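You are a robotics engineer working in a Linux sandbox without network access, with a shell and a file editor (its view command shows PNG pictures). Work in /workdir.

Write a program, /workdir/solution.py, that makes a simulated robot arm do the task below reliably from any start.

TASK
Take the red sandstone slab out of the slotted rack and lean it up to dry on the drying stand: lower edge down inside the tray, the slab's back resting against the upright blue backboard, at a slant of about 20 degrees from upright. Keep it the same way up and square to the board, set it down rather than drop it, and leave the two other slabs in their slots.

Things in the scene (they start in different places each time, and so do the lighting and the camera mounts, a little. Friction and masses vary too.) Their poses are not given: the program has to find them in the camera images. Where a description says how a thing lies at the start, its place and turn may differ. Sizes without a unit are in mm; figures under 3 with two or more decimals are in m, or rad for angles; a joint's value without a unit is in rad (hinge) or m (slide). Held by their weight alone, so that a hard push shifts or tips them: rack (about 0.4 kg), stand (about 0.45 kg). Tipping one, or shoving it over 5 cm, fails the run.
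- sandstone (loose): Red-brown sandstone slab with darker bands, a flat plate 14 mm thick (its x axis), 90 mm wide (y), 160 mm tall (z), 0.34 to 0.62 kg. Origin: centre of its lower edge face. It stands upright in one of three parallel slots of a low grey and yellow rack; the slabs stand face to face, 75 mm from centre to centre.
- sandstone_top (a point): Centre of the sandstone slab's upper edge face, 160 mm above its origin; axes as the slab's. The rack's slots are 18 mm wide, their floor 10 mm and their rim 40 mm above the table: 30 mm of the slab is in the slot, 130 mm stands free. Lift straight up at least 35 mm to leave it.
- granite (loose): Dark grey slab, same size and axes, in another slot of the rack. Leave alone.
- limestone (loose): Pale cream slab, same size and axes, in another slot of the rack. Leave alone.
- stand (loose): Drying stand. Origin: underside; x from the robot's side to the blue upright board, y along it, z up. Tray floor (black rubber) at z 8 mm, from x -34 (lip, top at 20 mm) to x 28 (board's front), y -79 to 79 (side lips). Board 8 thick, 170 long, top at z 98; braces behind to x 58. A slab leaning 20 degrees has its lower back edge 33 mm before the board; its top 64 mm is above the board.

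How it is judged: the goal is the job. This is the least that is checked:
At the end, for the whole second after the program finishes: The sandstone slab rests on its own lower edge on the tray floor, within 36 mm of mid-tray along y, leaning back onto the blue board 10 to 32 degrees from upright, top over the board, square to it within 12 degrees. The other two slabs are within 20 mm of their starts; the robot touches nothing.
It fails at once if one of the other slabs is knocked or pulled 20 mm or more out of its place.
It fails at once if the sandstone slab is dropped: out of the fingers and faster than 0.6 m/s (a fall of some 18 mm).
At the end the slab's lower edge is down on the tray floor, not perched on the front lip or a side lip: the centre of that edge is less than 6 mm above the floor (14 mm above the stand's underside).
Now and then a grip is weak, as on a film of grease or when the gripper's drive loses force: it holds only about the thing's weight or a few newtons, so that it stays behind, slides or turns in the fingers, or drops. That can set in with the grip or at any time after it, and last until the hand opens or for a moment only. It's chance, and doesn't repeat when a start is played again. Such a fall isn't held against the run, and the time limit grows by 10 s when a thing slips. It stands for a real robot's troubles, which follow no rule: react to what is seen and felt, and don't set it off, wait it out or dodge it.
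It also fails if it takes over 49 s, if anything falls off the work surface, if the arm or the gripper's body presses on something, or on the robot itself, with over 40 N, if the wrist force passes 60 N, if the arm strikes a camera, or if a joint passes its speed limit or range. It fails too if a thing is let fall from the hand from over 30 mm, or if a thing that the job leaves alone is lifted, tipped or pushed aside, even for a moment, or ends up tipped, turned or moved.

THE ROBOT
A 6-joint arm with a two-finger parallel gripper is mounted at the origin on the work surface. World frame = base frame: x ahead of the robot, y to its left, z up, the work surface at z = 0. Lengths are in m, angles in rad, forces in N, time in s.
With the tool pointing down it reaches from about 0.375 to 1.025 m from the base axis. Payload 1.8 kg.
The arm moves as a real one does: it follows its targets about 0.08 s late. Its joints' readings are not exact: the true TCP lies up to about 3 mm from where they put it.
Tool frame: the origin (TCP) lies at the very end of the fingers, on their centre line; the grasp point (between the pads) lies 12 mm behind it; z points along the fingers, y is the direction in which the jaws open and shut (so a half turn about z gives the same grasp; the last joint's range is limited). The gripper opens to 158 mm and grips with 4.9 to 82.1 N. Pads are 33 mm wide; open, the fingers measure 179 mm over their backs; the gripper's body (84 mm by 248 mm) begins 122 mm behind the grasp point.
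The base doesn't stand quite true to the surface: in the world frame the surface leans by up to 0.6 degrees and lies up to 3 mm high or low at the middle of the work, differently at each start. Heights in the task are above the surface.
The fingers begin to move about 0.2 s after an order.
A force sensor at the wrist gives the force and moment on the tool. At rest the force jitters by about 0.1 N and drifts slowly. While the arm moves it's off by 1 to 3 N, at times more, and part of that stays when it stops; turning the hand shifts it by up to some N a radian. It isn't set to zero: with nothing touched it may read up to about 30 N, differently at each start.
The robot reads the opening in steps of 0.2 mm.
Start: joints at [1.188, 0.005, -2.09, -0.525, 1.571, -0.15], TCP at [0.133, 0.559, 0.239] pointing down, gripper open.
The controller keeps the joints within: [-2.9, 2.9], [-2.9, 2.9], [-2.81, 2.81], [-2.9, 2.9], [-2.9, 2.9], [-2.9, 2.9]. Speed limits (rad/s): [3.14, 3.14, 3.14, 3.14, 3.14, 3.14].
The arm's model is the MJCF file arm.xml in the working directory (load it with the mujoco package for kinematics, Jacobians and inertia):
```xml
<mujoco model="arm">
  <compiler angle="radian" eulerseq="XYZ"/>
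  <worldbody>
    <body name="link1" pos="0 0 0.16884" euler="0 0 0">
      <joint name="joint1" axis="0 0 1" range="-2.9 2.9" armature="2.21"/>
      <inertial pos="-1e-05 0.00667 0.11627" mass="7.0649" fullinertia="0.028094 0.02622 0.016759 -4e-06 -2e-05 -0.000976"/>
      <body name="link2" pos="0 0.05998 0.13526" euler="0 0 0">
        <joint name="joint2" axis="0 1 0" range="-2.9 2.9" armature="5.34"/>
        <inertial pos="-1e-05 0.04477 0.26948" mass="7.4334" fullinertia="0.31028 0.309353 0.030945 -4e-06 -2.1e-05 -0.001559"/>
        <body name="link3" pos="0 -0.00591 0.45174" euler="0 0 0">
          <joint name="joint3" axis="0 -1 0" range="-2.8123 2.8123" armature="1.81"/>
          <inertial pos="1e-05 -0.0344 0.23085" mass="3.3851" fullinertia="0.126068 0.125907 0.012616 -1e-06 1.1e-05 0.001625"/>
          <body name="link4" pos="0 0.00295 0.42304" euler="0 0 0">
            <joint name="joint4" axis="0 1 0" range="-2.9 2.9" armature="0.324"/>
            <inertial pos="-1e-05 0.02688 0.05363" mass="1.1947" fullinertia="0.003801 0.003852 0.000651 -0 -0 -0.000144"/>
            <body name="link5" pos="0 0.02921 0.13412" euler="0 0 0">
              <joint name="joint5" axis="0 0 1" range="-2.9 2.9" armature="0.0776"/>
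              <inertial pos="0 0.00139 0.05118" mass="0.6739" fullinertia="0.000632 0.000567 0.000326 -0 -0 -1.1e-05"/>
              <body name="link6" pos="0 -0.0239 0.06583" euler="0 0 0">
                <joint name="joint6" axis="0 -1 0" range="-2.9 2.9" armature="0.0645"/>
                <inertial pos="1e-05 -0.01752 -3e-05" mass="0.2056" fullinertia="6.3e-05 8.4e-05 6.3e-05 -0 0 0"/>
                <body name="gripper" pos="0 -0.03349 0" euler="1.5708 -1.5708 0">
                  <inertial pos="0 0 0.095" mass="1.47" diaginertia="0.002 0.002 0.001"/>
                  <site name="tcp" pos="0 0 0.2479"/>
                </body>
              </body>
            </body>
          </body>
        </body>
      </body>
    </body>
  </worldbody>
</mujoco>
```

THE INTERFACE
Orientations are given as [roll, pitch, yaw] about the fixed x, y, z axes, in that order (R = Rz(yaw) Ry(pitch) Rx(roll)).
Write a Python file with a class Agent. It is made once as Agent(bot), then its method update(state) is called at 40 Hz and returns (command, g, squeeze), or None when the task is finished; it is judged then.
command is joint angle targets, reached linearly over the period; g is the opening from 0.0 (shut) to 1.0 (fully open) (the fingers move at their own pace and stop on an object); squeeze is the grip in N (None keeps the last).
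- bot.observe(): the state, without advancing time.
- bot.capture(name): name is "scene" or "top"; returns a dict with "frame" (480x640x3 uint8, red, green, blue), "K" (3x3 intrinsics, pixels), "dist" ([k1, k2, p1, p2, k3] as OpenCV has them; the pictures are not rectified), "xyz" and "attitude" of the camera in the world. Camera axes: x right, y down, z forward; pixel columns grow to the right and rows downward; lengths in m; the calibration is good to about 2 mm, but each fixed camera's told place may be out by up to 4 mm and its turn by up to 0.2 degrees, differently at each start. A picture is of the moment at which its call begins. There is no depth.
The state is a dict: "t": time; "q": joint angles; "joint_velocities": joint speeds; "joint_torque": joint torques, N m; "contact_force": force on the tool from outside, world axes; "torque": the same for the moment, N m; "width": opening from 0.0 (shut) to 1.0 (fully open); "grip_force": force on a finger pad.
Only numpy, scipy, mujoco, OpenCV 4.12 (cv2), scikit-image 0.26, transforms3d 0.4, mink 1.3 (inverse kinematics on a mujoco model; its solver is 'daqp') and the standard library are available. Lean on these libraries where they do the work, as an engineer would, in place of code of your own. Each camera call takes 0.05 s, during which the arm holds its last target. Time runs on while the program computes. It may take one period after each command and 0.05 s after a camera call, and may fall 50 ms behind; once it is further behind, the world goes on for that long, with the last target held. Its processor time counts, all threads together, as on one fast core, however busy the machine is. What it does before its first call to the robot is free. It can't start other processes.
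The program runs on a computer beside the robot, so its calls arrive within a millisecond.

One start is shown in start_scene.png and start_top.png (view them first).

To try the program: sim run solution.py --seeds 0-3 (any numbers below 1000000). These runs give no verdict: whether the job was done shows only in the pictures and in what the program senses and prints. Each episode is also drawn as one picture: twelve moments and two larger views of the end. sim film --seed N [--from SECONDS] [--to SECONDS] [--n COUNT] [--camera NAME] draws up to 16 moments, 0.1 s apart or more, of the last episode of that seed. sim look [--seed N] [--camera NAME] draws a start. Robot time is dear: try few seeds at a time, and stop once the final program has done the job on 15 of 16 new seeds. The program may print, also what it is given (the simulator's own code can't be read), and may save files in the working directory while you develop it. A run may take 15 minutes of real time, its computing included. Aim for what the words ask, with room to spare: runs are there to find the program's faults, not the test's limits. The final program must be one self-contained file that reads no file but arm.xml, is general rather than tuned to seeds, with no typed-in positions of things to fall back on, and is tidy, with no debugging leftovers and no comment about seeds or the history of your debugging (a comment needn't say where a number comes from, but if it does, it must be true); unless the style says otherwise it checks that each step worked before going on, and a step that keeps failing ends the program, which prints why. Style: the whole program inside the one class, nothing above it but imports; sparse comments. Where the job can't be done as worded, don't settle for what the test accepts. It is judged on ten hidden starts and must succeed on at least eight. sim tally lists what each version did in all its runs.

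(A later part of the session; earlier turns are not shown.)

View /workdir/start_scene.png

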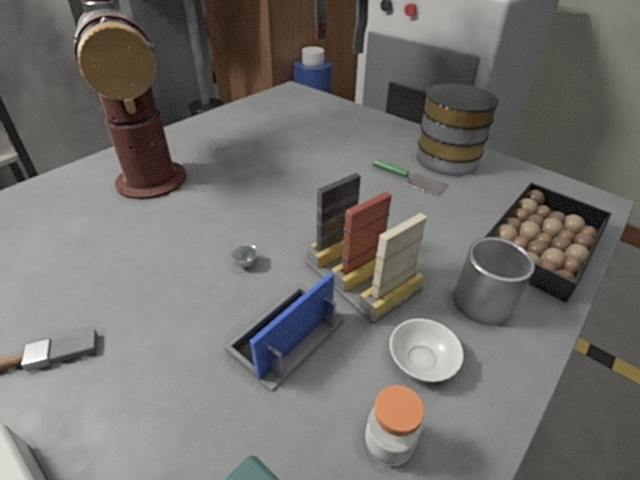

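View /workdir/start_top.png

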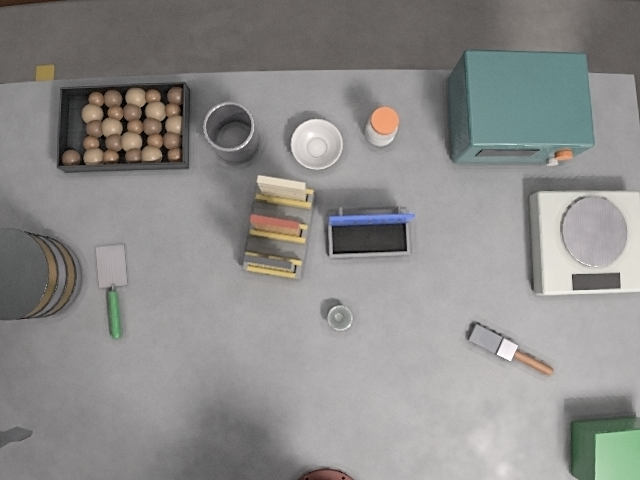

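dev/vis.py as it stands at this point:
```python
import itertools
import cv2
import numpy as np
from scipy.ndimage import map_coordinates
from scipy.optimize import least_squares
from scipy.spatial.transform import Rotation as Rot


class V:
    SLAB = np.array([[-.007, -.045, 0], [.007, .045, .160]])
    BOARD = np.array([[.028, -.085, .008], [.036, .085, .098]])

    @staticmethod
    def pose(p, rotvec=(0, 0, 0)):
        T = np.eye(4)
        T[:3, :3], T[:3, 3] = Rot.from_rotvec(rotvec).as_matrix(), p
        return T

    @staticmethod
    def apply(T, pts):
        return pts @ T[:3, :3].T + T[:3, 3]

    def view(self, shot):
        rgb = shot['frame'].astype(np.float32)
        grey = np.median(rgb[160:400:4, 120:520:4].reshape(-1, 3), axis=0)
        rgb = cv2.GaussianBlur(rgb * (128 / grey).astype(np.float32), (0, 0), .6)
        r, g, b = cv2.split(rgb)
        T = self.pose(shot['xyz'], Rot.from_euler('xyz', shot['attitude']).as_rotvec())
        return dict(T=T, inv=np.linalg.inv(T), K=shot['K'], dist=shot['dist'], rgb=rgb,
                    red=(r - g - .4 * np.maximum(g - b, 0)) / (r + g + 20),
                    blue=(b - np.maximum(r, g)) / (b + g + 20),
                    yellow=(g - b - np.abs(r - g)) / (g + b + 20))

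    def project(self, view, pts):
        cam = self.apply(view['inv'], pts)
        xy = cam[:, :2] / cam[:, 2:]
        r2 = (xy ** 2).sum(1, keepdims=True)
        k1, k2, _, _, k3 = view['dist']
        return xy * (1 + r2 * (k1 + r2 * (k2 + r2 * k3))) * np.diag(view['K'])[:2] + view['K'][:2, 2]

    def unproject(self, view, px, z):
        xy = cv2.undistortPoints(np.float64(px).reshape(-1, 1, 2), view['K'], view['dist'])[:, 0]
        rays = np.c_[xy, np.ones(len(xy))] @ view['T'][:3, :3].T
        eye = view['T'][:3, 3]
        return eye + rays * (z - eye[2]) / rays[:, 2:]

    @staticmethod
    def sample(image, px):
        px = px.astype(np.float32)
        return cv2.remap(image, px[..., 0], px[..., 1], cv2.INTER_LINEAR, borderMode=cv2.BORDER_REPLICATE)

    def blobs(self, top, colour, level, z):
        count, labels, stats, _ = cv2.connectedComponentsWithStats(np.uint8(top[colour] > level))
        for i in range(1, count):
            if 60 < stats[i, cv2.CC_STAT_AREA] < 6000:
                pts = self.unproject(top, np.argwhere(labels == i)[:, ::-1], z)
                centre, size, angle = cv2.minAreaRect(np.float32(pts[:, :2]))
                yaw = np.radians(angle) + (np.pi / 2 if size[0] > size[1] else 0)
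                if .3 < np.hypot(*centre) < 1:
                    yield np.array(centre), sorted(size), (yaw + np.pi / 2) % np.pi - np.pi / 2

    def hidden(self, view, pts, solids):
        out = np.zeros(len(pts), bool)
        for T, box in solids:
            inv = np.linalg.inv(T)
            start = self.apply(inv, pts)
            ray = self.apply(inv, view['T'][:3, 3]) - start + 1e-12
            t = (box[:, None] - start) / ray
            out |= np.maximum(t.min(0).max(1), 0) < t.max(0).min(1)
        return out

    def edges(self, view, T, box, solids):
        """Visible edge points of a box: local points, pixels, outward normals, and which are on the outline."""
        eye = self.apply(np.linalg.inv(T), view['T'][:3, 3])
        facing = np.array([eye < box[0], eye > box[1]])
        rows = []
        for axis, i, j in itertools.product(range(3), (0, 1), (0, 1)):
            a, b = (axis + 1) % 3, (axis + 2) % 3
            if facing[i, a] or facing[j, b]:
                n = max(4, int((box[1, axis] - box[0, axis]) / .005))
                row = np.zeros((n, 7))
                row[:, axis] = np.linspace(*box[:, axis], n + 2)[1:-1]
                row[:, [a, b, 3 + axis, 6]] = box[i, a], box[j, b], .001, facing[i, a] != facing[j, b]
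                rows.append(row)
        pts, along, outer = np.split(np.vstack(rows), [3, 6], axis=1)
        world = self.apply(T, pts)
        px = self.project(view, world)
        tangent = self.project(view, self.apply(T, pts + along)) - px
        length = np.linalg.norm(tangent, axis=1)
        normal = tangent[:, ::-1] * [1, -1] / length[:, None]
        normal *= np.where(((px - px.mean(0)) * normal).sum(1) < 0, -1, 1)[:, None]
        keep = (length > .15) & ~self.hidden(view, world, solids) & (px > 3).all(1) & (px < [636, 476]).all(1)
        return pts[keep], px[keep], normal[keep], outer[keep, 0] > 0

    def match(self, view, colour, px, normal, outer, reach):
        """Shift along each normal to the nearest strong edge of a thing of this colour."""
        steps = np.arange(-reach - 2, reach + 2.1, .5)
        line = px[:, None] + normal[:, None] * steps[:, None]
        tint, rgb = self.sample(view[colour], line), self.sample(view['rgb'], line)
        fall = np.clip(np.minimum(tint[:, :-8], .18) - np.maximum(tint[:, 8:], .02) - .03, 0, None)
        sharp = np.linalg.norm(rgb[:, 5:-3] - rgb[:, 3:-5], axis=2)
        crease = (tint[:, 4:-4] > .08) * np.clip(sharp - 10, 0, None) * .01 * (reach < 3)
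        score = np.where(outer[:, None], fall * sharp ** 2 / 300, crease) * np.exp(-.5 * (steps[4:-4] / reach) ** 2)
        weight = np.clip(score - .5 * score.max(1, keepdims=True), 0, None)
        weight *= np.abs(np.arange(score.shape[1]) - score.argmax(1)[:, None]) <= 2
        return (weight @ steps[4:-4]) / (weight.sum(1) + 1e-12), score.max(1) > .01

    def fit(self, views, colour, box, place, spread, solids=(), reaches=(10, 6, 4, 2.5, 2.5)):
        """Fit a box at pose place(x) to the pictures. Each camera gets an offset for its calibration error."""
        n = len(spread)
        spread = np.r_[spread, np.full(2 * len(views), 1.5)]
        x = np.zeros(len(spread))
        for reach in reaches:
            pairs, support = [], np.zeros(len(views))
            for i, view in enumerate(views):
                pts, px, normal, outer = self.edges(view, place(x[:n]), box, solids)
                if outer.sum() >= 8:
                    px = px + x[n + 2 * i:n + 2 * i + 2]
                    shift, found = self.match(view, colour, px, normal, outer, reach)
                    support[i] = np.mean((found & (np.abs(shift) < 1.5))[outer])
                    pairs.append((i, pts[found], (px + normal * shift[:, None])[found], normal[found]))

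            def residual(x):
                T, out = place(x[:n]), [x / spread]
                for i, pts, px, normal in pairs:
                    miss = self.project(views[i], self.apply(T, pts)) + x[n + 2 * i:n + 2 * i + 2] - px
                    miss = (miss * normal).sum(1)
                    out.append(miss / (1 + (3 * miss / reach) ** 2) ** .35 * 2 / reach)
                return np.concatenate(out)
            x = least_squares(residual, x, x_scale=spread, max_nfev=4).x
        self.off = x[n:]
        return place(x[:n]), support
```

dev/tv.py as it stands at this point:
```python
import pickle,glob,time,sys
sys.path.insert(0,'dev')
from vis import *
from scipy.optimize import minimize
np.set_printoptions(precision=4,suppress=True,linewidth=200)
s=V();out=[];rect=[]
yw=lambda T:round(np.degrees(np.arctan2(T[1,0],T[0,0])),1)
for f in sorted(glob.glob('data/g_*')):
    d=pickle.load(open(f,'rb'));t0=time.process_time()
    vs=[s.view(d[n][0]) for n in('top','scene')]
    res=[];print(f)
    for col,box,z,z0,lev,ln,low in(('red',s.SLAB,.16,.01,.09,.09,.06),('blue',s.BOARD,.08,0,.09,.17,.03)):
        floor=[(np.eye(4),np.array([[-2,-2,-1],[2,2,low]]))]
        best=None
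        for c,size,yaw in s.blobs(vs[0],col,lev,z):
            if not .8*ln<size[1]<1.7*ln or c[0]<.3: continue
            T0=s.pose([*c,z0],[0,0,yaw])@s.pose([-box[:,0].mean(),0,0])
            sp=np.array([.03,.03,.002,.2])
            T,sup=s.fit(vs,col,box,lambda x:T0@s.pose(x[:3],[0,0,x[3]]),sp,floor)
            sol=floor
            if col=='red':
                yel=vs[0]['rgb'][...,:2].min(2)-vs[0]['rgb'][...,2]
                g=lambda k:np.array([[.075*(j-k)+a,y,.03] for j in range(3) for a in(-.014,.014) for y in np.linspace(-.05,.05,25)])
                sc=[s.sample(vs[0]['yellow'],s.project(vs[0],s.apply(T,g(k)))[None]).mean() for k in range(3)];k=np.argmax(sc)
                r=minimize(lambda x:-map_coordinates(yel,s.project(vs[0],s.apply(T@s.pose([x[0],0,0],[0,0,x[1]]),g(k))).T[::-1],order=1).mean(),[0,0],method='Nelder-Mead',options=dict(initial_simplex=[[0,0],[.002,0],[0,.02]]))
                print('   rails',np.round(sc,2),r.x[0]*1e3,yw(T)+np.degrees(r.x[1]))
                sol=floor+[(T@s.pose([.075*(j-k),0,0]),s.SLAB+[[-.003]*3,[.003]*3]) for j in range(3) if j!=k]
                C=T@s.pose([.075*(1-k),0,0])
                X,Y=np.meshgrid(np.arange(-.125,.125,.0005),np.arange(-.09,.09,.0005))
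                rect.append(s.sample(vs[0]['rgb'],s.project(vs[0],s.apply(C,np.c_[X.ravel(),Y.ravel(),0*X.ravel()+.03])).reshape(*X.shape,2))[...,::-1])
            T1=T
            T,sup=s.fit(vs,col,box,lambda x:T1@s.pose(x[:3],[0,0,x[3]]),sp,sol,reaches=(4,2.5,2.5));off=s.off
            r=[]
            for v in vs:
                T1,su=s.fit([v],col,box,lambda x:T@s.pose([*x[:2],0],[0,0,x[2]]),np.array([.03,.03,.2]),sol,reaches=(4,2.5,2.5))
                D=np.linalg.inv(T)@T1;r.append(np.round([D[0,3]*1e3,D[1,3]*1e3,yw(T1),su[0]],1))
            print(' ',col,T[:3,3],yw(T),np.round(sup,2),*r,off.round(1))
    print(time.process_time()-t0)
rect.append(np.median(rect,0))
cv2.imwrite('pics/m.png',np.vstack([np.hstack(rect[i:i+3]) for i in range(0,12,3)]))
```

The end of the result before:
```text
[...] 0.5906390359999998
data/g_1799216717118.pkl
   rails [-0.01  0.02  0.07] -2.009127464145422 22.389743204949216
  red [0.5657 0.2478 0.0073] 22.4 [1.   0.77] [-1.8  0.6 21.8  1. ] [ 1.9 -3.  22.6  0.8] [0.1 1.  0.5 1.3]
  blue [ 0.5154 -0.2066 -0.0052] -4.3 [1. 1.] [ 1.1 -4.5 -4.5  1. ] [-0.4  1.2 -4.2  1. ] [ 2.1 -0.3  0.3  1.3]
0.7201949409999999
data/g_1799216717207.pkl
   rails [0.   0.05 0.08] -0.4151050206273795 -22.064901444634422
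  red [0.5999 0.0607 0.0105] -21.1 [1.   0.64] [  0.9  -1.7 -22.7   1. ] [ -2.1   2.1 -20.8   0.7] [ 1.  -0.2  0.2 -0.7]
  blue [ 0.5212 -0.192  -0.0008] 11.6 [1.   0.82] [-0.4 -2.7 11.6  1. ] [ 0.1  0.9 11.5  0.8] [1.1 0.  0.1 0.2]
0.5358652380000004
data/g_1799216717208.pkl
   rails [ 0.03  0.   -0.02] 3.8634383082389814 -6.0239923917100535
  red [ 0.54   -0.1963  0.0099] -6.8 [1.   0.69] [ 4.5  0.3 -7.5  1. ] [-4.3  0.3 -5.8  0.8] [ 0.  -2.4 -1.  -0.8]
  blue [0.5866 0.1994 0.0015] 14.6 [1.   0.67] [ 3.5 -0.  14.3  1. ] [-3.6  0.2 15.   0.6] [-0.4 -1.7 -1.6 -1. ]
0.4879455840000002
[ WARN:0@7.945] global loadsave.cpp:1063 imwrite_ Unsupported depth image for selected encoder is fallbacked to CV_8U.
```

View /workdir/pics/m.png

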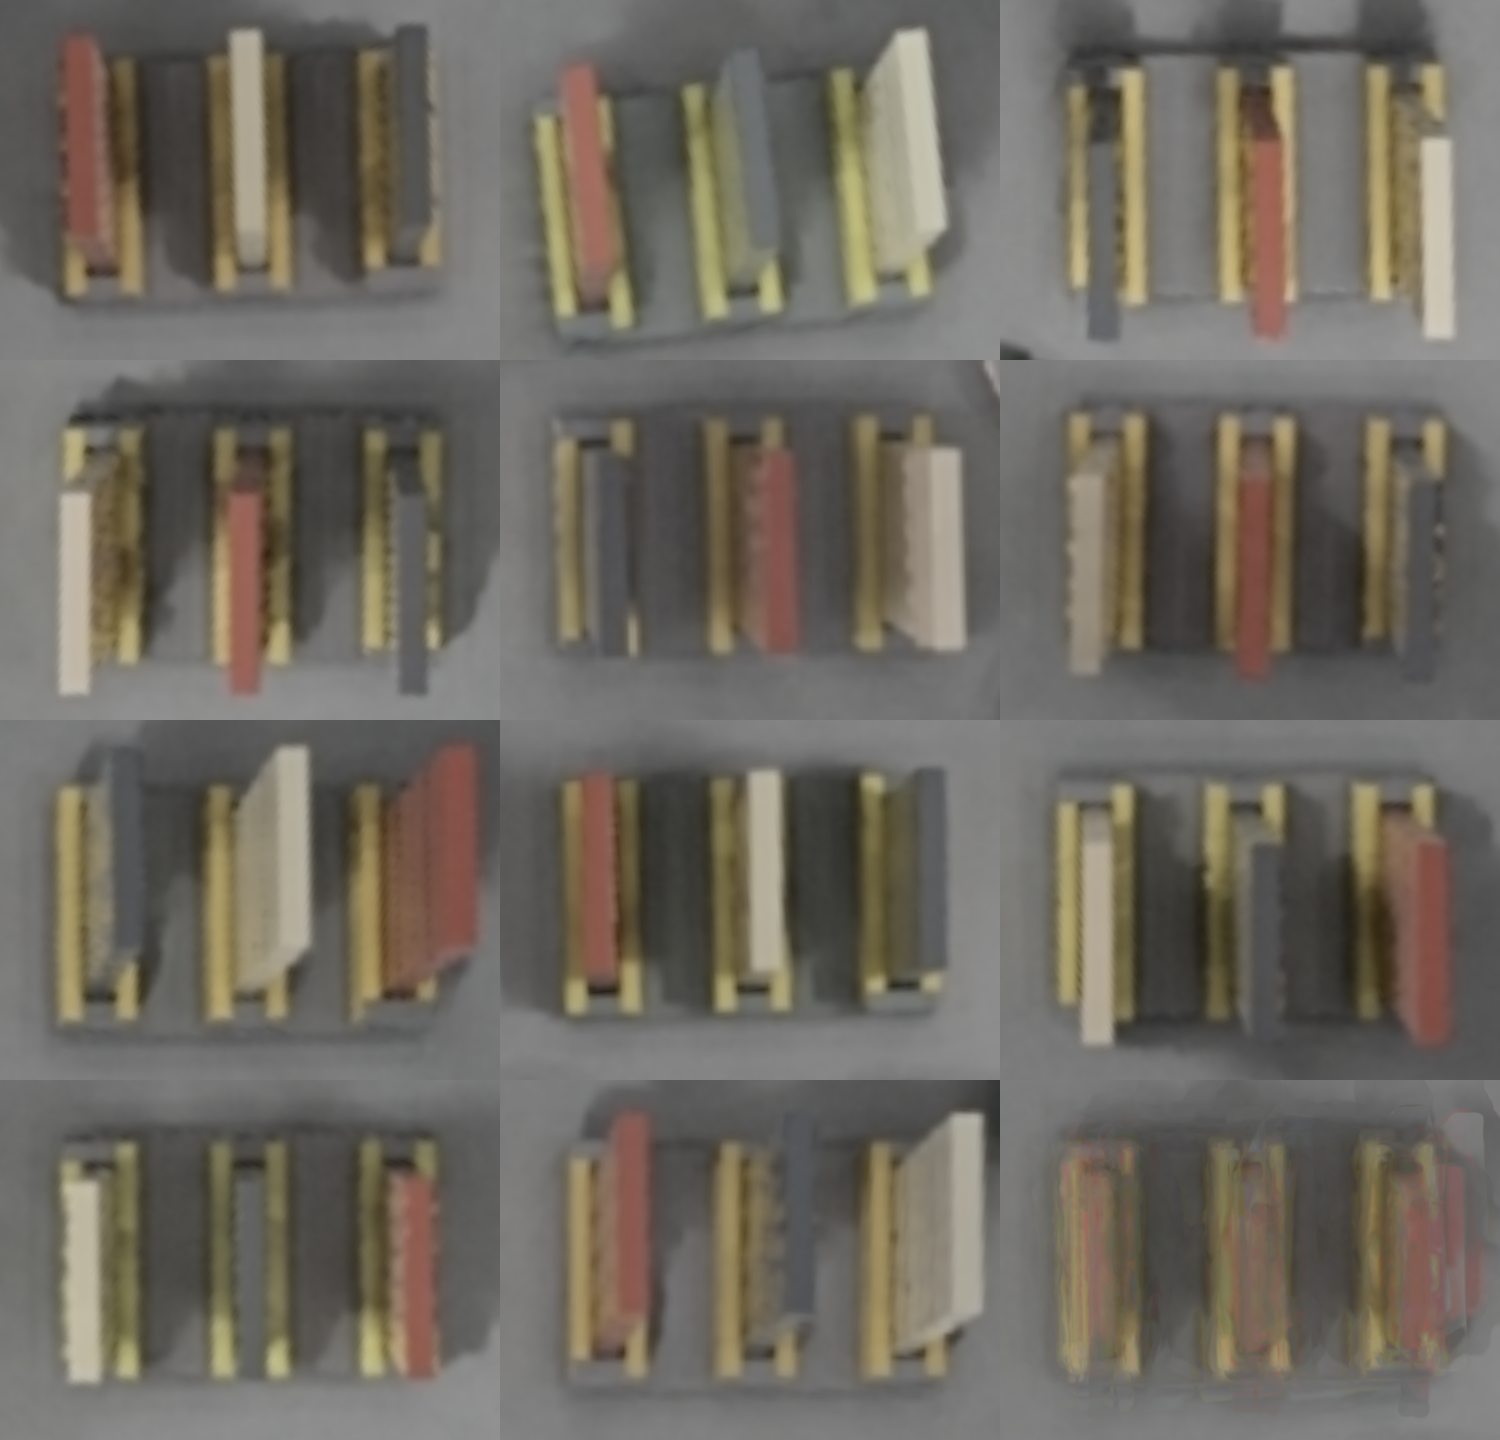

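```bash
cd /workdir; python - <<'E'
v=open('dev/vis.py').read()
body=v[v.index('    @staticmethod\n    def pose'):].replace("        self.off = x[n:]\n","")
body=body.replace("yellow=(g - b - np.abs(r - g)) / (g + b + 20))","yellow=np.clip((g - b - .5 * np.abs(r - g)) / (g + b + 20) - .04, 0, .2))")
head='''import itertools

import cv2
import mink
import mujoco
import numpy as np
from scipy.ndimage import gaussian_filter1d, map_coordinates
from scipy.optimize import least_squares, minimize
from scipy.spatial.transform import Rotation as Rot
from skimage.graph import route_through_array


class Agent:
    DT = .025
    SPAN = .158
    SLAB = np.array([[-.007, -.045, 0], [.007, .045, .160]])
    RACK = np.array([[-.096, -.060, 0], [.096, .060, .040]])
    TRAY = np.array([[-.040, -.085, 0], [.058, .085, .020]])
    BOARD = np.array([[.028, -.085, .008], [.036, .085, .098]])
    BRACES = np.array([[.036, -.070, 0], [.058, .070, .070]])
    DEPTH = .050
    GRIP = 60.

    class Abort(Exception):
        pass

    def __init__(self, bot):
        self.model = mujoco.MjModel.from_xml_path('arm.xml')
        self.arm = mink.Configuration(self.model)
        self.sensed = mink.Configuration(self.model)
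        self.task = mink.FrameTask('tcp', 'site', 1., .5)
        self.limits = [mink.ConfigurationLimit(self.model)]
        self.bot, self.script = bot, None
        self.opening, self.squeeze = self.SPAN, 20.
        self.history = []

    def update(self, state):
        self.state = state
        self.history.append(np.r_[state['contact_force'], state['torque']])
        if self.script is None:
            self.arm.update(np.array(state['q']))
            self.target = self.tcp()
            self.script = self.job()
        try:
            next(self.script)
        except StopIteration:
            return None
        except self.Abort as reason:
            print('Stopped:', reason)
            return None
        before = self.arm.q
        self.task.set_target(mink.SE3.from_matrix(self.target))
        for _ in range(2):
            self.arm.integrate_inplace(mink.solve_ik(self.arm, [self.task], 1., 'daqp', 1e-6, limits=self.limits), 1.)
        step = self.arm.q - before
        self.arm.update(before + step / max(1., np.abs(step).max() / (2.2 * self.DT)))
        return self.arm.q, self.opening / self.SPAN, self.squeeze

    def tcp(self):
        self.sensed.update(np.array(self.state['q']))
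        return self.sensed.get_transform_frame_to_world('tcp', 'site').as_matrix()

    @staticmethod
    def yaw(T):
        return np.arctan2(-T[0, 1], T[1, 1])

'''
tail='''
    def look(self, names=('top', 'scene')):
        return [self.view(self.bot.capture(name)) for name in names]

    @staticmethod
    def below(z):
        return np.eye(4), np.array([[-2, -2, -1], [2, 2, z]])

    def plan_view(self, top, image, xs, ys, z):
        x, y = np.meshgrid(xs, ys, indexing='ij')
        px = self.project(top, np.c_[x.ravel(), y.ravel(), np.full(x.size, z)])
        return self.sample(image, px.reshape(*x.shape, 2))

    def find_rack(self, top):
        cell = .004
        xs, ys, span = np.arange(.2, .95, cell), np.arange(-.55, .55, cell), np.arange(-30, 31) * cell
        yellow = self.plan_view(top, top['yellow'], xs, ys, .035)
        x, y = np.meshgrid(span, span, indexing='ij')
        found = []
        for yaw in np.radians(np.arange(-90, 90, 4)):
            u, v = x * np.cos(yaw) + y * np.sin(yaw), y * np.cos(yaw) - x * np.sin(yaw)
            rail = np.abs(np.abs((u + .0375) % .075 - .0375) - .014) < .006
            template = np.float32(rail & (np.abs(u) < .1) & (np.abs(v) < .058))
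            _, score, _, (j, i) = cv2.minMaxLoc(cv2.matchTemplate(yellow, template - template.mean(), cv2.TM_CCORR))
            found.append((score, xs[i + 30], ys[j + 30], yaw))
        _, x, y, yaw = max(found)
        rack = self.pose([x, y, 0], [0, 0, yaw])
        rails = np.array([[.075 * k + side + across, along, .038] for k in (-1, 0, 1) for side in (-.014, .014)
                          for across in (-.003, 0, .003) for along in np.linspace(-.057, .057, 20)])
        for _ in range(2):
            slabs = [(rack @ self.pose([.075 * k, 0, .01]), self.SLAB) for k in (-1, 0, 1)]
            seen = rails[~self.hidden(top, self.apply(rack, rails), slabs)]

            def cost(x):
                px = self.project(top, self.apply(rack @ self.pose([x[0], x[1], 0], [0, 0, x[2]]), seen))
                return -map_coordinates(top['yellow'], px.T[::-1], order=1).mean()
            best = minimize(cost, np.zeros(3), method='Nelder-Mead',
                            options=dict(initial_simplex=np.eye(4, 3, -1) * [.003, .003, .03], xatol=3e-4))
            rack = rack @ self.pose([best.x[0], best.x[1], 0], [0, 0, best.x[2]])
        return rack, -best.fun

    def tint(self, view, colour, T, pts):
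        return self.sample(view[colour], self.project(view, self.apply(T, pts))[None])[0]

    def find_stand(self, views):
        found = [(0., None)]
        for centre, size, yaw in self.blobs(views[0], 'blue', .08, .085):
            if .12 < size[1] < .24 and size[0] < .07:
                guess = self.pose([*centre, 0], [0, 0, yaw]) @ self.pose([-.032, 0, 0])
                T, support = self.fit(views, 'blue', self.BOARD, lambda x: guess @ self.pose(x[:3], [0, 0, x[3]]),
                                      [.02, .02, .002, .05], [self.below(.03)] + self.others, (8, 5, 2.5, 2.5))
                found.append((support.mean(), T))
        return max(found, key=lambda f: f[0])

    def survey(self):
        views = self.look()
        rack, yellow = self.find_rack(views[0])
        slots = [rack @ self.pose([.075 * k, 0, .01]) for k in (-1, 0, 1)]
        ridge = np.linspace([0, -.035, .16], [0, .035, .16], 15)
        red = [self.tint(views[0], 'red', T, ridge).mean() for T in slots]
        slot = slots.pop(np.argmax(red))
        self.others = [(T, self.SLAB + [[-.003], [.003]]) for T in slots]
        slab, support = self.fit(views, 'red', self.SLAB, lambda x: slot @ self.pose(x[:3], [0, 0, x[3]]),
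                                 [.005, .005, .002, .004], [self.below(.06)] + self.others, (6, 4, 2.5, 2.5))
        shift = slab @ np.linalg.inv(slot)
        self.rack, self.others = shift @ rack, [(shift @ T, box) for T, box in self.others]
        quality, self.stand = self.find_stand(views)
        print('survey', yellow, np.round(red, 2), support, quality, slab[:3, 3], np.degrees(self.yaw(slab)), (slab - slot)[:3, 3], self.stand[:3, 3])
        self.views = views
        return slab

    def solids(self):
        return self.others + [(self.rack, self.RACK)] + [(self.stand, b) for b in (self.TRAY, self.BOARD, self.BRACES)]

    def wait(self, seconds):
        for _ in range(round(seconds / self.DT)):
            yield

    def wrench(self, n=4):
        return np.mean(self.history[-n:], axis=0)

    @staticmethod
    def ease(seconds):
        s = np.linspace(0, 1, max(2, int(seconds / Agent.DT)) + 1)[1:]
        return s ** 3 * (10 - 15 * s + 6 * s * s)

    def blend(self, A, B, s):
        turn = Rot.from_matrix(A[:3, :3].T @ B[:3, :3]).as_rotvec()
        T = A @ self.pose([0, 0, 0], turn * s)
        T[:3, 3] += (B - A)[:3, 3] * s
        return T

    def move(self, goal, seconds):
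        start = self.target
        for s in self.ease(seconds):
            self.target = self.blend(start, goal, s)
            yield

    def swing(self, goal, seconds):
        start = self.target
        a, b = (np.arctan2(T[1, 3], T[0, 3]) for T in (start, goal))
        back = self.pose([0, 0, 0], [0, 0, a - b]) @ goal
        for s in self.ease(seconds):
            self.target = self.pose([0, 0, 0], [0, 0, (b - a) * s]) @ self.blend(start, back, s)
            yield

    def route(self, start, goal):
        """Low path (x, y, z, yaw) of the upright slab's lower edge."""
        cell, corner = .005, np.array([.3, -.5])
        height = np.zeros((110, 200), np.float32)
        for T, box in sorted(self.solids(), key=lambda s: s[0][2, 3] + s[1][1, 2]):
            pts = self.apply(T, np.array(list(itertools.product(*box.T))))
            hull = cv2.convexHull(np.int32((pts[:, 1::-1] - corner[::-1]) / cell * 16))
            cv2.fillConvexPoly(height, hull, float(box[1, 2] + (.01 if box[1, 2] > .15 else 0)), shift=4)
        yaws = np.linspace(self.yaw(start), self.yaw(goal), 2 + int(abs(self.yaw(goal) - self.yaw(start)) / .1))
        x, y = np.mgrid[-16:17, -16:17] * cell

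        def needed(margin):
            return np.dstack([cv2.dilate(height, np.uint8((np.abs(x * np.cos(a) + y * np.sin(a)) < .008 + margin) & (
                np.abs(y * np.cos(a) - x * np.sin(a)) < .045 + margin))) for a in yaws])
        tight = needed(.012)
        cost = 1 + 1500 * (tight ** 2 + needed(.024) ** 2)
        ends = [(*np.round((T[:2, 3] - corner) / cell).astype(int), k) for T, k in ((start, 0), (goal, len(yaws) - 1))]
        cells = np.array(route_through_array(cost, *ends)[0], float)
        cells = gaussian_filter1d(np.pad(cells, ((9, 9), (0, 0)), 'edge'), 3, axis=0)
        floor = map_coordinates(tight, cells.T, order=0, mode='nearest') + .014
        xy = cells[:, :2] * cell + corner
        xy += np.linspace(start[:2, 3] - xy[0], goal[:2, 3] - xy[-1], len(xy))
        yaw = np.interp(cells[:, 2], np.arange(len(yaws)), yaws)
        along = np.r_[0, np.cumsum(np.linalg.norm(np.diff(np.c_[xy, .1 * yaw], axis=0), axis=1))]
        z = (floor - 1. * np.clip(np.abs(along - along[:, None]) - .005, 0, None)).max(1)
        return np.c_[xy, np.maximum(z, .02), yaw]

    def follow(self, path, speed):
        along = np.r_[0, np.cumsum(np.linalg.norm(np.diff(path * [1, 1, 1, .12], axis=0), axis=1))]
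        at = np.r_[np.zeros(15), np.arange(0, along[-1], speed * self.DT), np.full(15, along[-1])]
        path = gaussian_filter1d(np.array([np.interp(at, along, column) for column in path.T]).T, 4, axis=0)
        for x, y, z, yaw in path:
            self.target = self.pose([x, y, z], [0, 0, yaw]) @ self.hold
            yield

    def mark(self, name):
        print(name, round(self.state['t'], 2), self.wrench().round(2), round(self.state['width'] * 158, 1), round(self.state['grip_force'], 1))

    def job(self):
        yield from self.wait(.1)
        slab = self.survey()
        self.mark('seen')
        down = self.pose([0, 0, 0], [np.pi, 0, 0])
        holds = [self.pose([0, 0, .16 - self.DEPTH], [0, 0, a]) @ down for a in (np.pi / 2, -np.pi / 2)]
        bearing = np.arctan2(slab[1, 3], slab[0, 3]) - self.state['q'][0]
        turned = self.pose([0, 0, 0], [0, 0, bearing]) @ self.target
        self.hold = max(holds, key=lambda H: np.trace((slab @ H)[:3, :3].T @ turned[:3, :3]))
        grasp = slab @ self.hold
        self.opening = .050
        yield from self.swing(self.pose([0, 0, .085]) @ grasp, 2.4)
        self.mark('above')
        yield from self.move(grasp, 1.2)
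        yield from self.wait(.4)
        self.mark('down')
        zero = self.wrench(8)
        self.opening, self.squeeze = 0., 10.
        for i in range(80):
            if i > 36:
                self.squeeze = min(self.GRIP, self.squeeze + 2)
            push = (self.wrench(2) - zero)[:3] @ slab[:3, 0]
            self.target = self.pose(slab[:3, 0] * np.clip(np.sign(push) * max(abs(push) - .4, 0) * .002, -.008, .008) * self.DT) @ self.target
            yield
        self.mark('gripped')
        print('shift', (self.target - grasp)[:3, 3])
        self.grip_views = self.look(['scene'])
        yield from self.move(self.pose([0, 0, .044]) @ self.target, 1.2)
        yield from self.wait(.3)
        self.mark('lifted')
        self.lift_views = self.look(['scene'])
        now = self.target @ np.linalg.inv(self.hold)
        goal = self.stand @ self.pose([-.012, 0, 0])
        path = self.route(now, goal)
        self.path = path
        yield from self.follow(np.vstack([[*now[:3, 3], self.yaw(now)], path]), .12)
        self.mark('carried')
        lean = lambda a, z: self.stand @ self.pose([-.005, 0, z], [0, np.radians(a), 0]) @ self.pose([-.007, 0, 0]) @ self.hold
        yield from self.move(lean(14, .022), 1.)
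        yield from self.wait(.4)
        self.mark('tilted')
        self.tilt_views = self.look(['scene'])
        zero = self.wrench(8)
        for i in range(100):
            self.target = self.pose([0, 0, -.012 * self.DT]) @ self.target
            yield
            if (self.wrench(2) - zero)[2] > 3:
                break
        print('touch z', (np.linalg.inv(self.stand) @ self.tcp() @ np.linalg.inv(self.hold) @ [.007, 0, 0, 1]))
        self.target = self.tcp()
        yield from self.wait(.3)
        self.mark('touch')
        self.squeeze = 10.
        for w in np.linspace(.012, .05, 60):
            self.opening = w
            yield
        yield from self.wait(.3)
        self.mark('open')
        yield from self.move(self.target @ self.pose([0, 0, -.085]), 1.2)
        up = self.pose([0, 0, 0], [0, 0, .7]) @ self.pose([.5, 0, .13]) @ self.hold
        yield from self.swing(up, 2)
        yield from self.wait(.2)
        views = self.look()
        rest = lambda x: self.stand @ self.pose([-.005 + x[0], x[1], .008 + x[2]], [0, .35 + x[3], x[4]]) @ self.pose([-.007, 0, 0])
        T, support = self.fit(views, 'red', self.SLAB, rest, [.01, .01, .002, .1, .05], self.solids()[:3] + [(self.stand, self.BOARD), self.below(.03)])
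        T = np.linalg.inv(self.stand) @ T
        print('final', T[:3, 3], Rot.from_matrix(T[:3, :3]).as_euler('xyz', degrees=True), support)
        self.end_views = views
'''
open('solution.py','w').write(head+body+tail)
E
cat > dev/logtail.py <<'E'


import pickle, time
np.set_printoptions(precision=4, suppress=True, linewidth=200)
_Base = Agent
class _Bot:
    def __init__(s, bot): s.bot, s.shots, s.t = bot, [], 0
    def observe(s): return s.bot.observe()
    def capture(s, n):
        r = s.bot.capture(n); s.shots.append((s.t, n, r)); return r
class Agent(_Base):
    def __init__(self, bot):
        _Base.__init__(self, _Bot(bot)); self.log = []; self.name = '/workdir/data/r_%d.pkl' % (time.time() * 1000)
    def dump(self):
        pickle.dump(dict(log=self.log, shots=self.bot.shots, extra={k: getattr(self, k, None) for k in ('path', 'stand', 'rack', 'hold', 'others')}), open(self.name, 'wb'))
    def update(self, state):
        if not self.log: print(self.name)
        self.bot.t = state['t']
        r = _Base.update(self, state)
        self.log.append(dict(state, target=self.target.copy(), tcp=self.tcp(), cmd=r))
        if r is None or len(self.log) % 200 == 0: self.dump()
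        return r
E
cat > dev/tv.py <<'E'
import pickle,glob,time,sys
sys.path.insert(0,'.')
from solution import *
np.set_printoptions(precision=4,suppress=True,linewidth=200)
import matplotlib; matplotlib.use('Agg'); import matplotlib.pyplot as plt
fig,ax=plt.subplots(4,3,figsize=(18,16))
class B:
    def capture(s,n): return d[n][0]
for f,a in zip(sorted(glob.glob('data/g_*')),ax.ravel()):
    d=pickle.load(open(f,'rb'));t0=time.process_time()
    s=Agent(B());slab=s.survey();t1=time.process_time()
    p=s.route(slab,s.stand@s.pose([-.012,0,0]));print(t1-t0,time.process_time()-t1,p[:,2].max())
    a.imshow(d['top'][0]['frame']);a.set_xlim(130,520);a.set_ylim(350,130)
    for x,y,z,yw in p[::4]:
        q=s.project(s.views[0],s.apply(s.pose([x,y,.03],[0,0,yw]),np.array([[0,-.045,0],[0,.045,0]])));a.plot(*q.T,color=plt.cm.jet(z/.12),lw=1)
plt.tight_layout();plt.savefig('pics/m.png')
E
OMP_NUM_THREADS=1 python dev/tv.py
```

```text
Traceback (most recent call last):
  File "/workdir/dev/tv.py", line 5, in <module>
    import matplotlib; matplotlib.use('Agg'); import matplotlib.pyplot as plt
    ^^^^^^^^^^^^^^^^^
ModuleNotFoundError: No module named 'matplotlib'
```

```bash
cd /workdir; cat > dev/tv.py <<'E'
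import pickle,glob,time,sys
sys.path.insert(0,'.')
from solution import *
np.set_printoptions(precision=4,suppress=True,linewidth=200)
class B:
    def capture(s,n): return d[n][0]
out=[]
for f in sorted(glob.glob('data/g_*')):
    d=pickle.load(open(f,'rb'));t0=time.process_time()
    s=Agent(B());slab=s.survey();t1=time.process_time()
    p=s.route(slab,s.stand@s.pose([-.012,0,0]));print(t1-t0,time.process_time()-t1,p[:,2].max())
    im=cv2.resize(d['top'][0]['frame'][...,::-1],None,fx=1.5,fy=1.5)
    for x,y,z,yw in p[::3]:
        q=s.project(s.views[0],s.apply(s.pose([x,y,.03],[0,0,yw]),np.array([[0,-.045,0],[0,.045,0]])))*1.5
        cv2.line(im,*map(tuple,q.astype(int)),(0,255,0) if z<.04 else (0,255,255) if z<.06 else (0,0,255))
    out.append(im[165:525,180:780])
out.append(out[0]*0)
cv2.imwrite('pics/m.png',np.vstack([np.hstack(out[i:i+3]) for i in range(0,12,3)]))
E
OMP_NUM_THREADS=1 python dev/tv.py
```

View /workdir/pics/m.png

```text
survey 0.07298960536718369 [ 0.2  0.  -0. ] [1. 1.] 0.8401116427432217 [ 0.4758 -0.1798  0.0083] 23.486119188198618 [-0.0008  0.0033 -0.0017] [ 0.4854  0.2332 -0.001 ]
0.36915982199999997 0.20119745900000008 0.053999997675418854
survey 0.10698641091585159 [ 0.16 -0.02 -0.01] [0.9091 0.7869] 0.9413875598086124 [ 0.532  -0.1801  0.0069] 9.399868092883592 [-0.0006 -0.0017 -0.0031] [ 0.6161  0.2228 -0.0017]
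0.3397328129999999 0.09348229100000016 0.053999997675418854
survey 0.07675246149301529 [-0.    0.17 -0.  ] [1.     0.9825] 0.9725563909774436 [0.5485 0.2563 0.0104] -8.469498680131826 [-0.0043 -0.0001  0.0004] [ 0.5891 -0.2128 -0.0017]
0.3610941000000003 0.05883639599999979 0.053999997675418854
survey 0.0781702920794487 [0.01 0.18 0.  ] [0.9091 0.6226] 0.9199134199134199 [0.5043 0.1991 0.0095] -20.46257188099601 [-0.0011 -0.0026 -0.0005] [ 0.53   -0.0709  0.0009]
0.32193515299999964 0.1104280400000004 0.053999997675418854
survey 0.05986300855875015 [0.   0.18 0.01] [1.     0.9697] 0.9848484848484849 [0.6297 0.0775 0.0097] 1.132621449715306 [-0.0002  0.0026 -0.0003] [ 0.505  -0.1151 -0.0002]
0.3007468929999999 0.07236506200000026 0.053999997675418854
survey 0.06842423975467682 [0.01 0.2  0.01] [1.     0.7358] 0.9621212121212122 [0.5544 0.1596 0.0107] -32.13768773503804 [-0.0008  0.0015  0.0007] [ 0.4708 -0.0825 -0.0006]
0.27461556200000015 0.05429083399999968 0.053999997675418854
survey 0.09807456284761429 [-0.01 -0.    0.19] [1.     0.9853] 0.921875 [ 0.6461 -0.2844  0.0061] -18.453519801252163 [-0.0004  0.0011 -0.0039] [ 0.4932  0.0903 -0.0019]
0.273365423 0.04263895899999959 0.053999997675418854
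survey 0.09274458885192871 [ 0.19 -0.01 -0.01] [1. 1.] 0.9716905901116428 [ 0.4476 -0.0923  0.0094] 5.446325526487019 [-0.0008  0.0018 -0.0006] [0.5996 0.115  0.0005]
0.2672539949999999 0.026210103000000373 0.053999997675418854
survey 0.10827244818210602 [0.01 0.   0.21] [1.     0.7576] 1.0 [0.5657 0.2481 0.0083] 21.785123632718246 [ 0.0013 -0.002  -0.0017] [ 0.5165 -0.2068 -0.0028]
0.34610832400000024 0.08515421899999964 0.053999997675418854
survey 0.09027134627103806 [-0.   -0.01  0.18] [1.     0.5758] 0.9015151515151515 [0.5998 0.0605 0.0103] -22.47871727379024 [0.0001 0.0008 0.0003] [ 0.5213 -0.192  -0.0005]
0.2420880280000004 0.12301562399999977 0.053999997675418854
survey 0.07775451242923737 [ 0.18 -0.01 -0.  ] [1.     0.4918] 0.8333333333333333 [ 0.5407 -0.1968  0.0102] -6.066060613532153 [-0.0053  0.0042  0.0002] [0.5865 0.1996 0.0009]
0.25704637300000055 0.0848555279999994 0.053999997675418854
```

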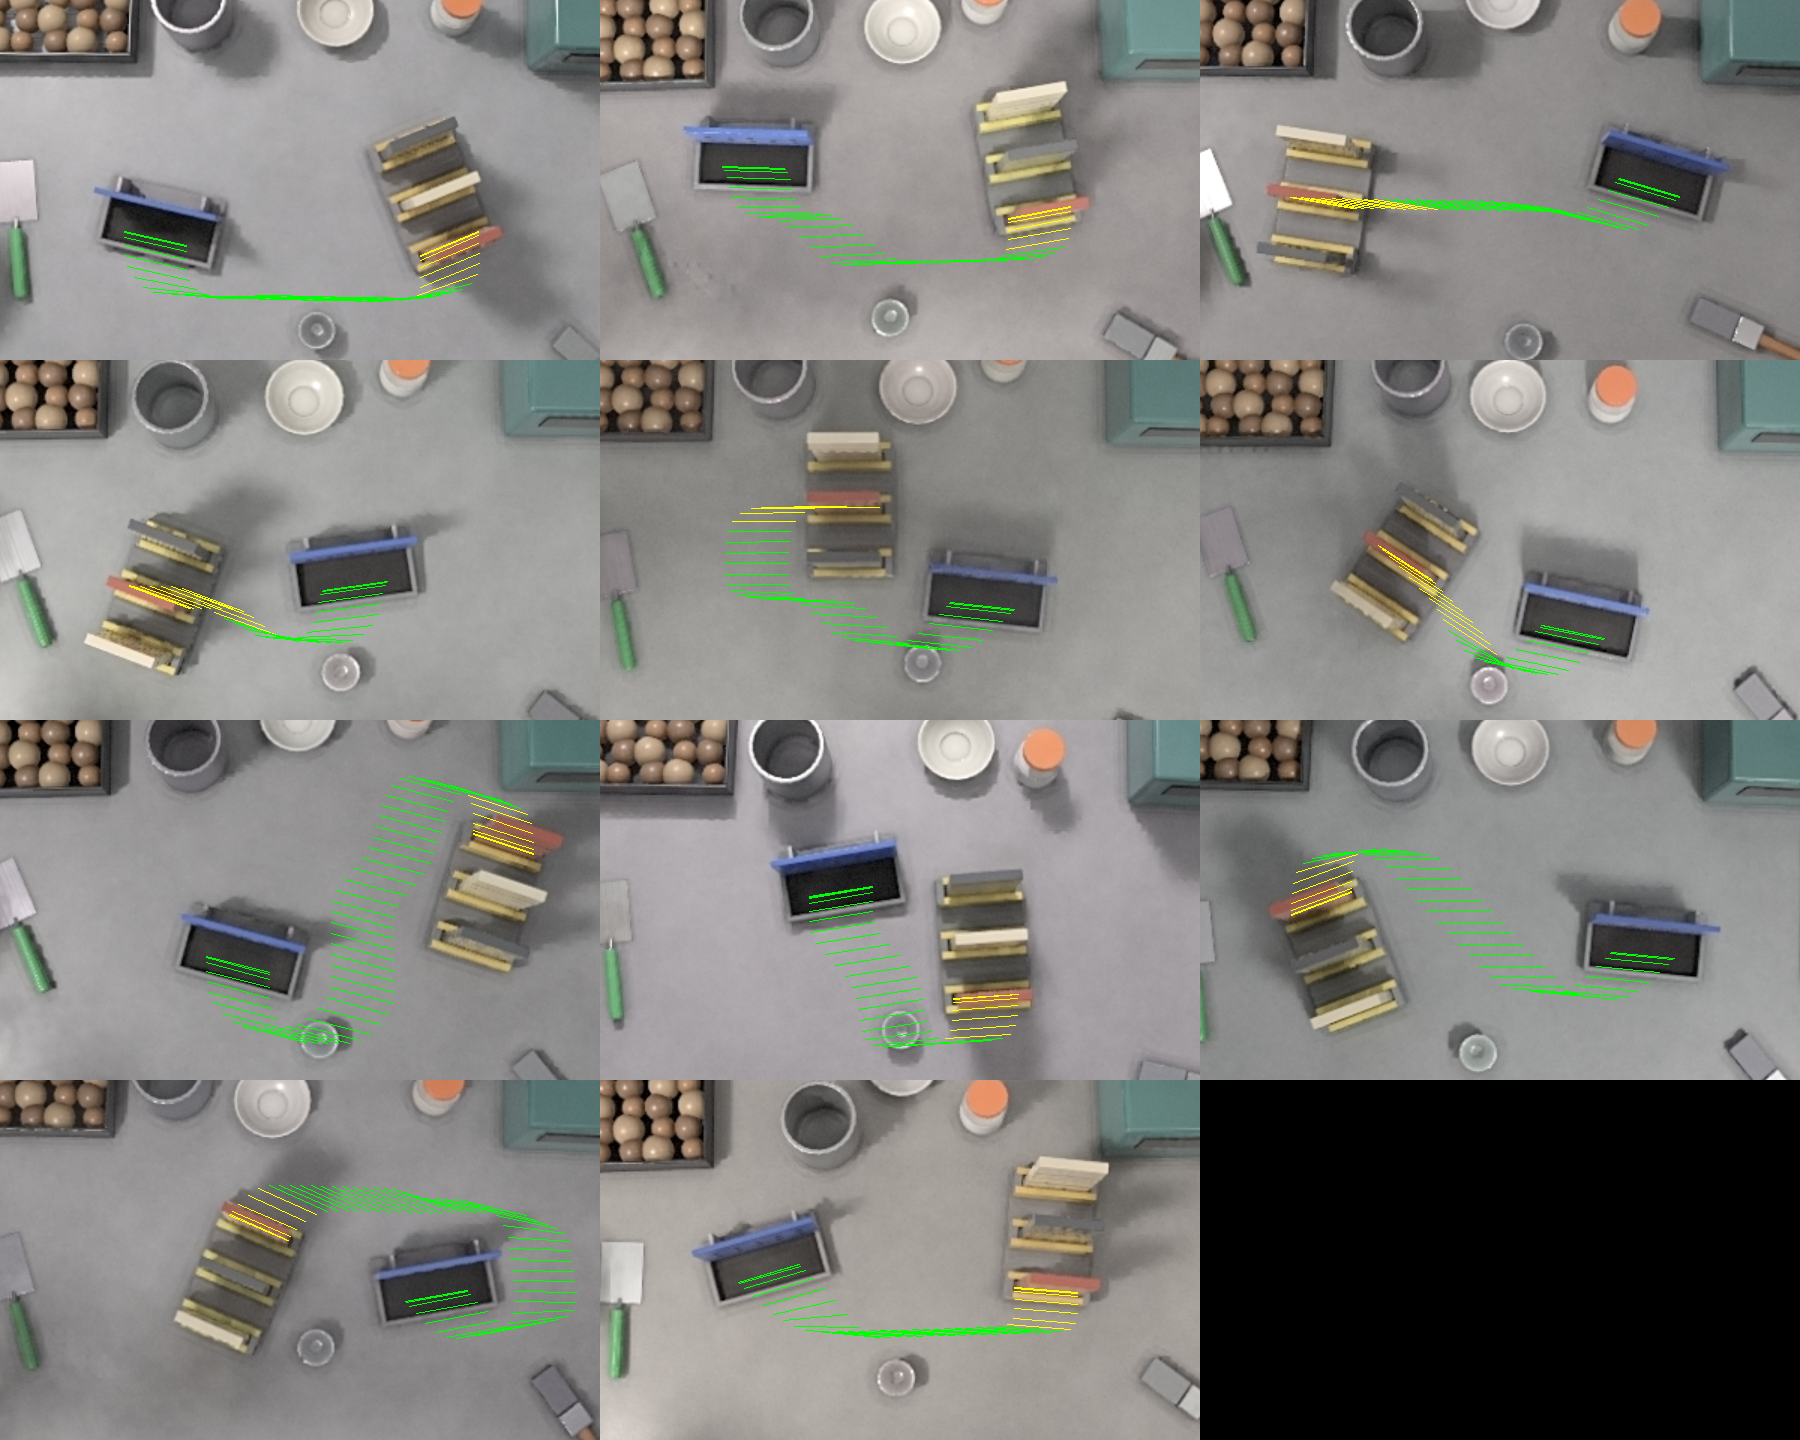

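```bash
cd /workdir; cat > dev/tc.py <<'E'
import pickle,glob,time,sys
sys.path.insert(0,'.')
from solution import *
class B:
    def capture(s,n): return d[n][0]
out=[]
for f in sorted(glob.glob('data/g_*')):
    d=pickle.load(open(f,'rb'))
    s=Agent(B());slab=s.survey();top=s.views[0]
    g=np.log(top['rgb'].mean(2)+20)
    det=np.abs(g-cv2.GaussianBlur(g,(0,0),2.))
    e=cv2.GaussianBlur(det,(0,0),1.5)
    known=np.zeros(g.shape,np.uint8)
    for T,box in s.solids()+[(slab,s.SLAB)]:
        px=s.project(top,s.apply(T,np.array(list(itertools.product(*box.T)))))
        cv2.fillConvexPoly(known,cv2.convexHull(np.int32(px.round())),1)
    known=cv2.dilate(known,cv2.getStructuringElement(cv2.MORPH_ELLIPSE,(17,17)))
    im=d['top'][0]['frame'][...,::-1].copy()
    im[(e>.018)&(known==0)]=(0,255,0);im[(e>.025)&(known==0)]=(0,255,255);im[(e>.035)&(known==0)]=(0,0,255)
    out.append(im[40:420])
out.append(out[0]*0)
cv2.imwrite('pics/m.png',np.vstack([np.hstack(out[i:i+3]) for i in range(0,12,3)]))
E
OMP_NUM_THREADS=1 python dev/tc.py >/dev/null
```

View /workdir/pics/m.png

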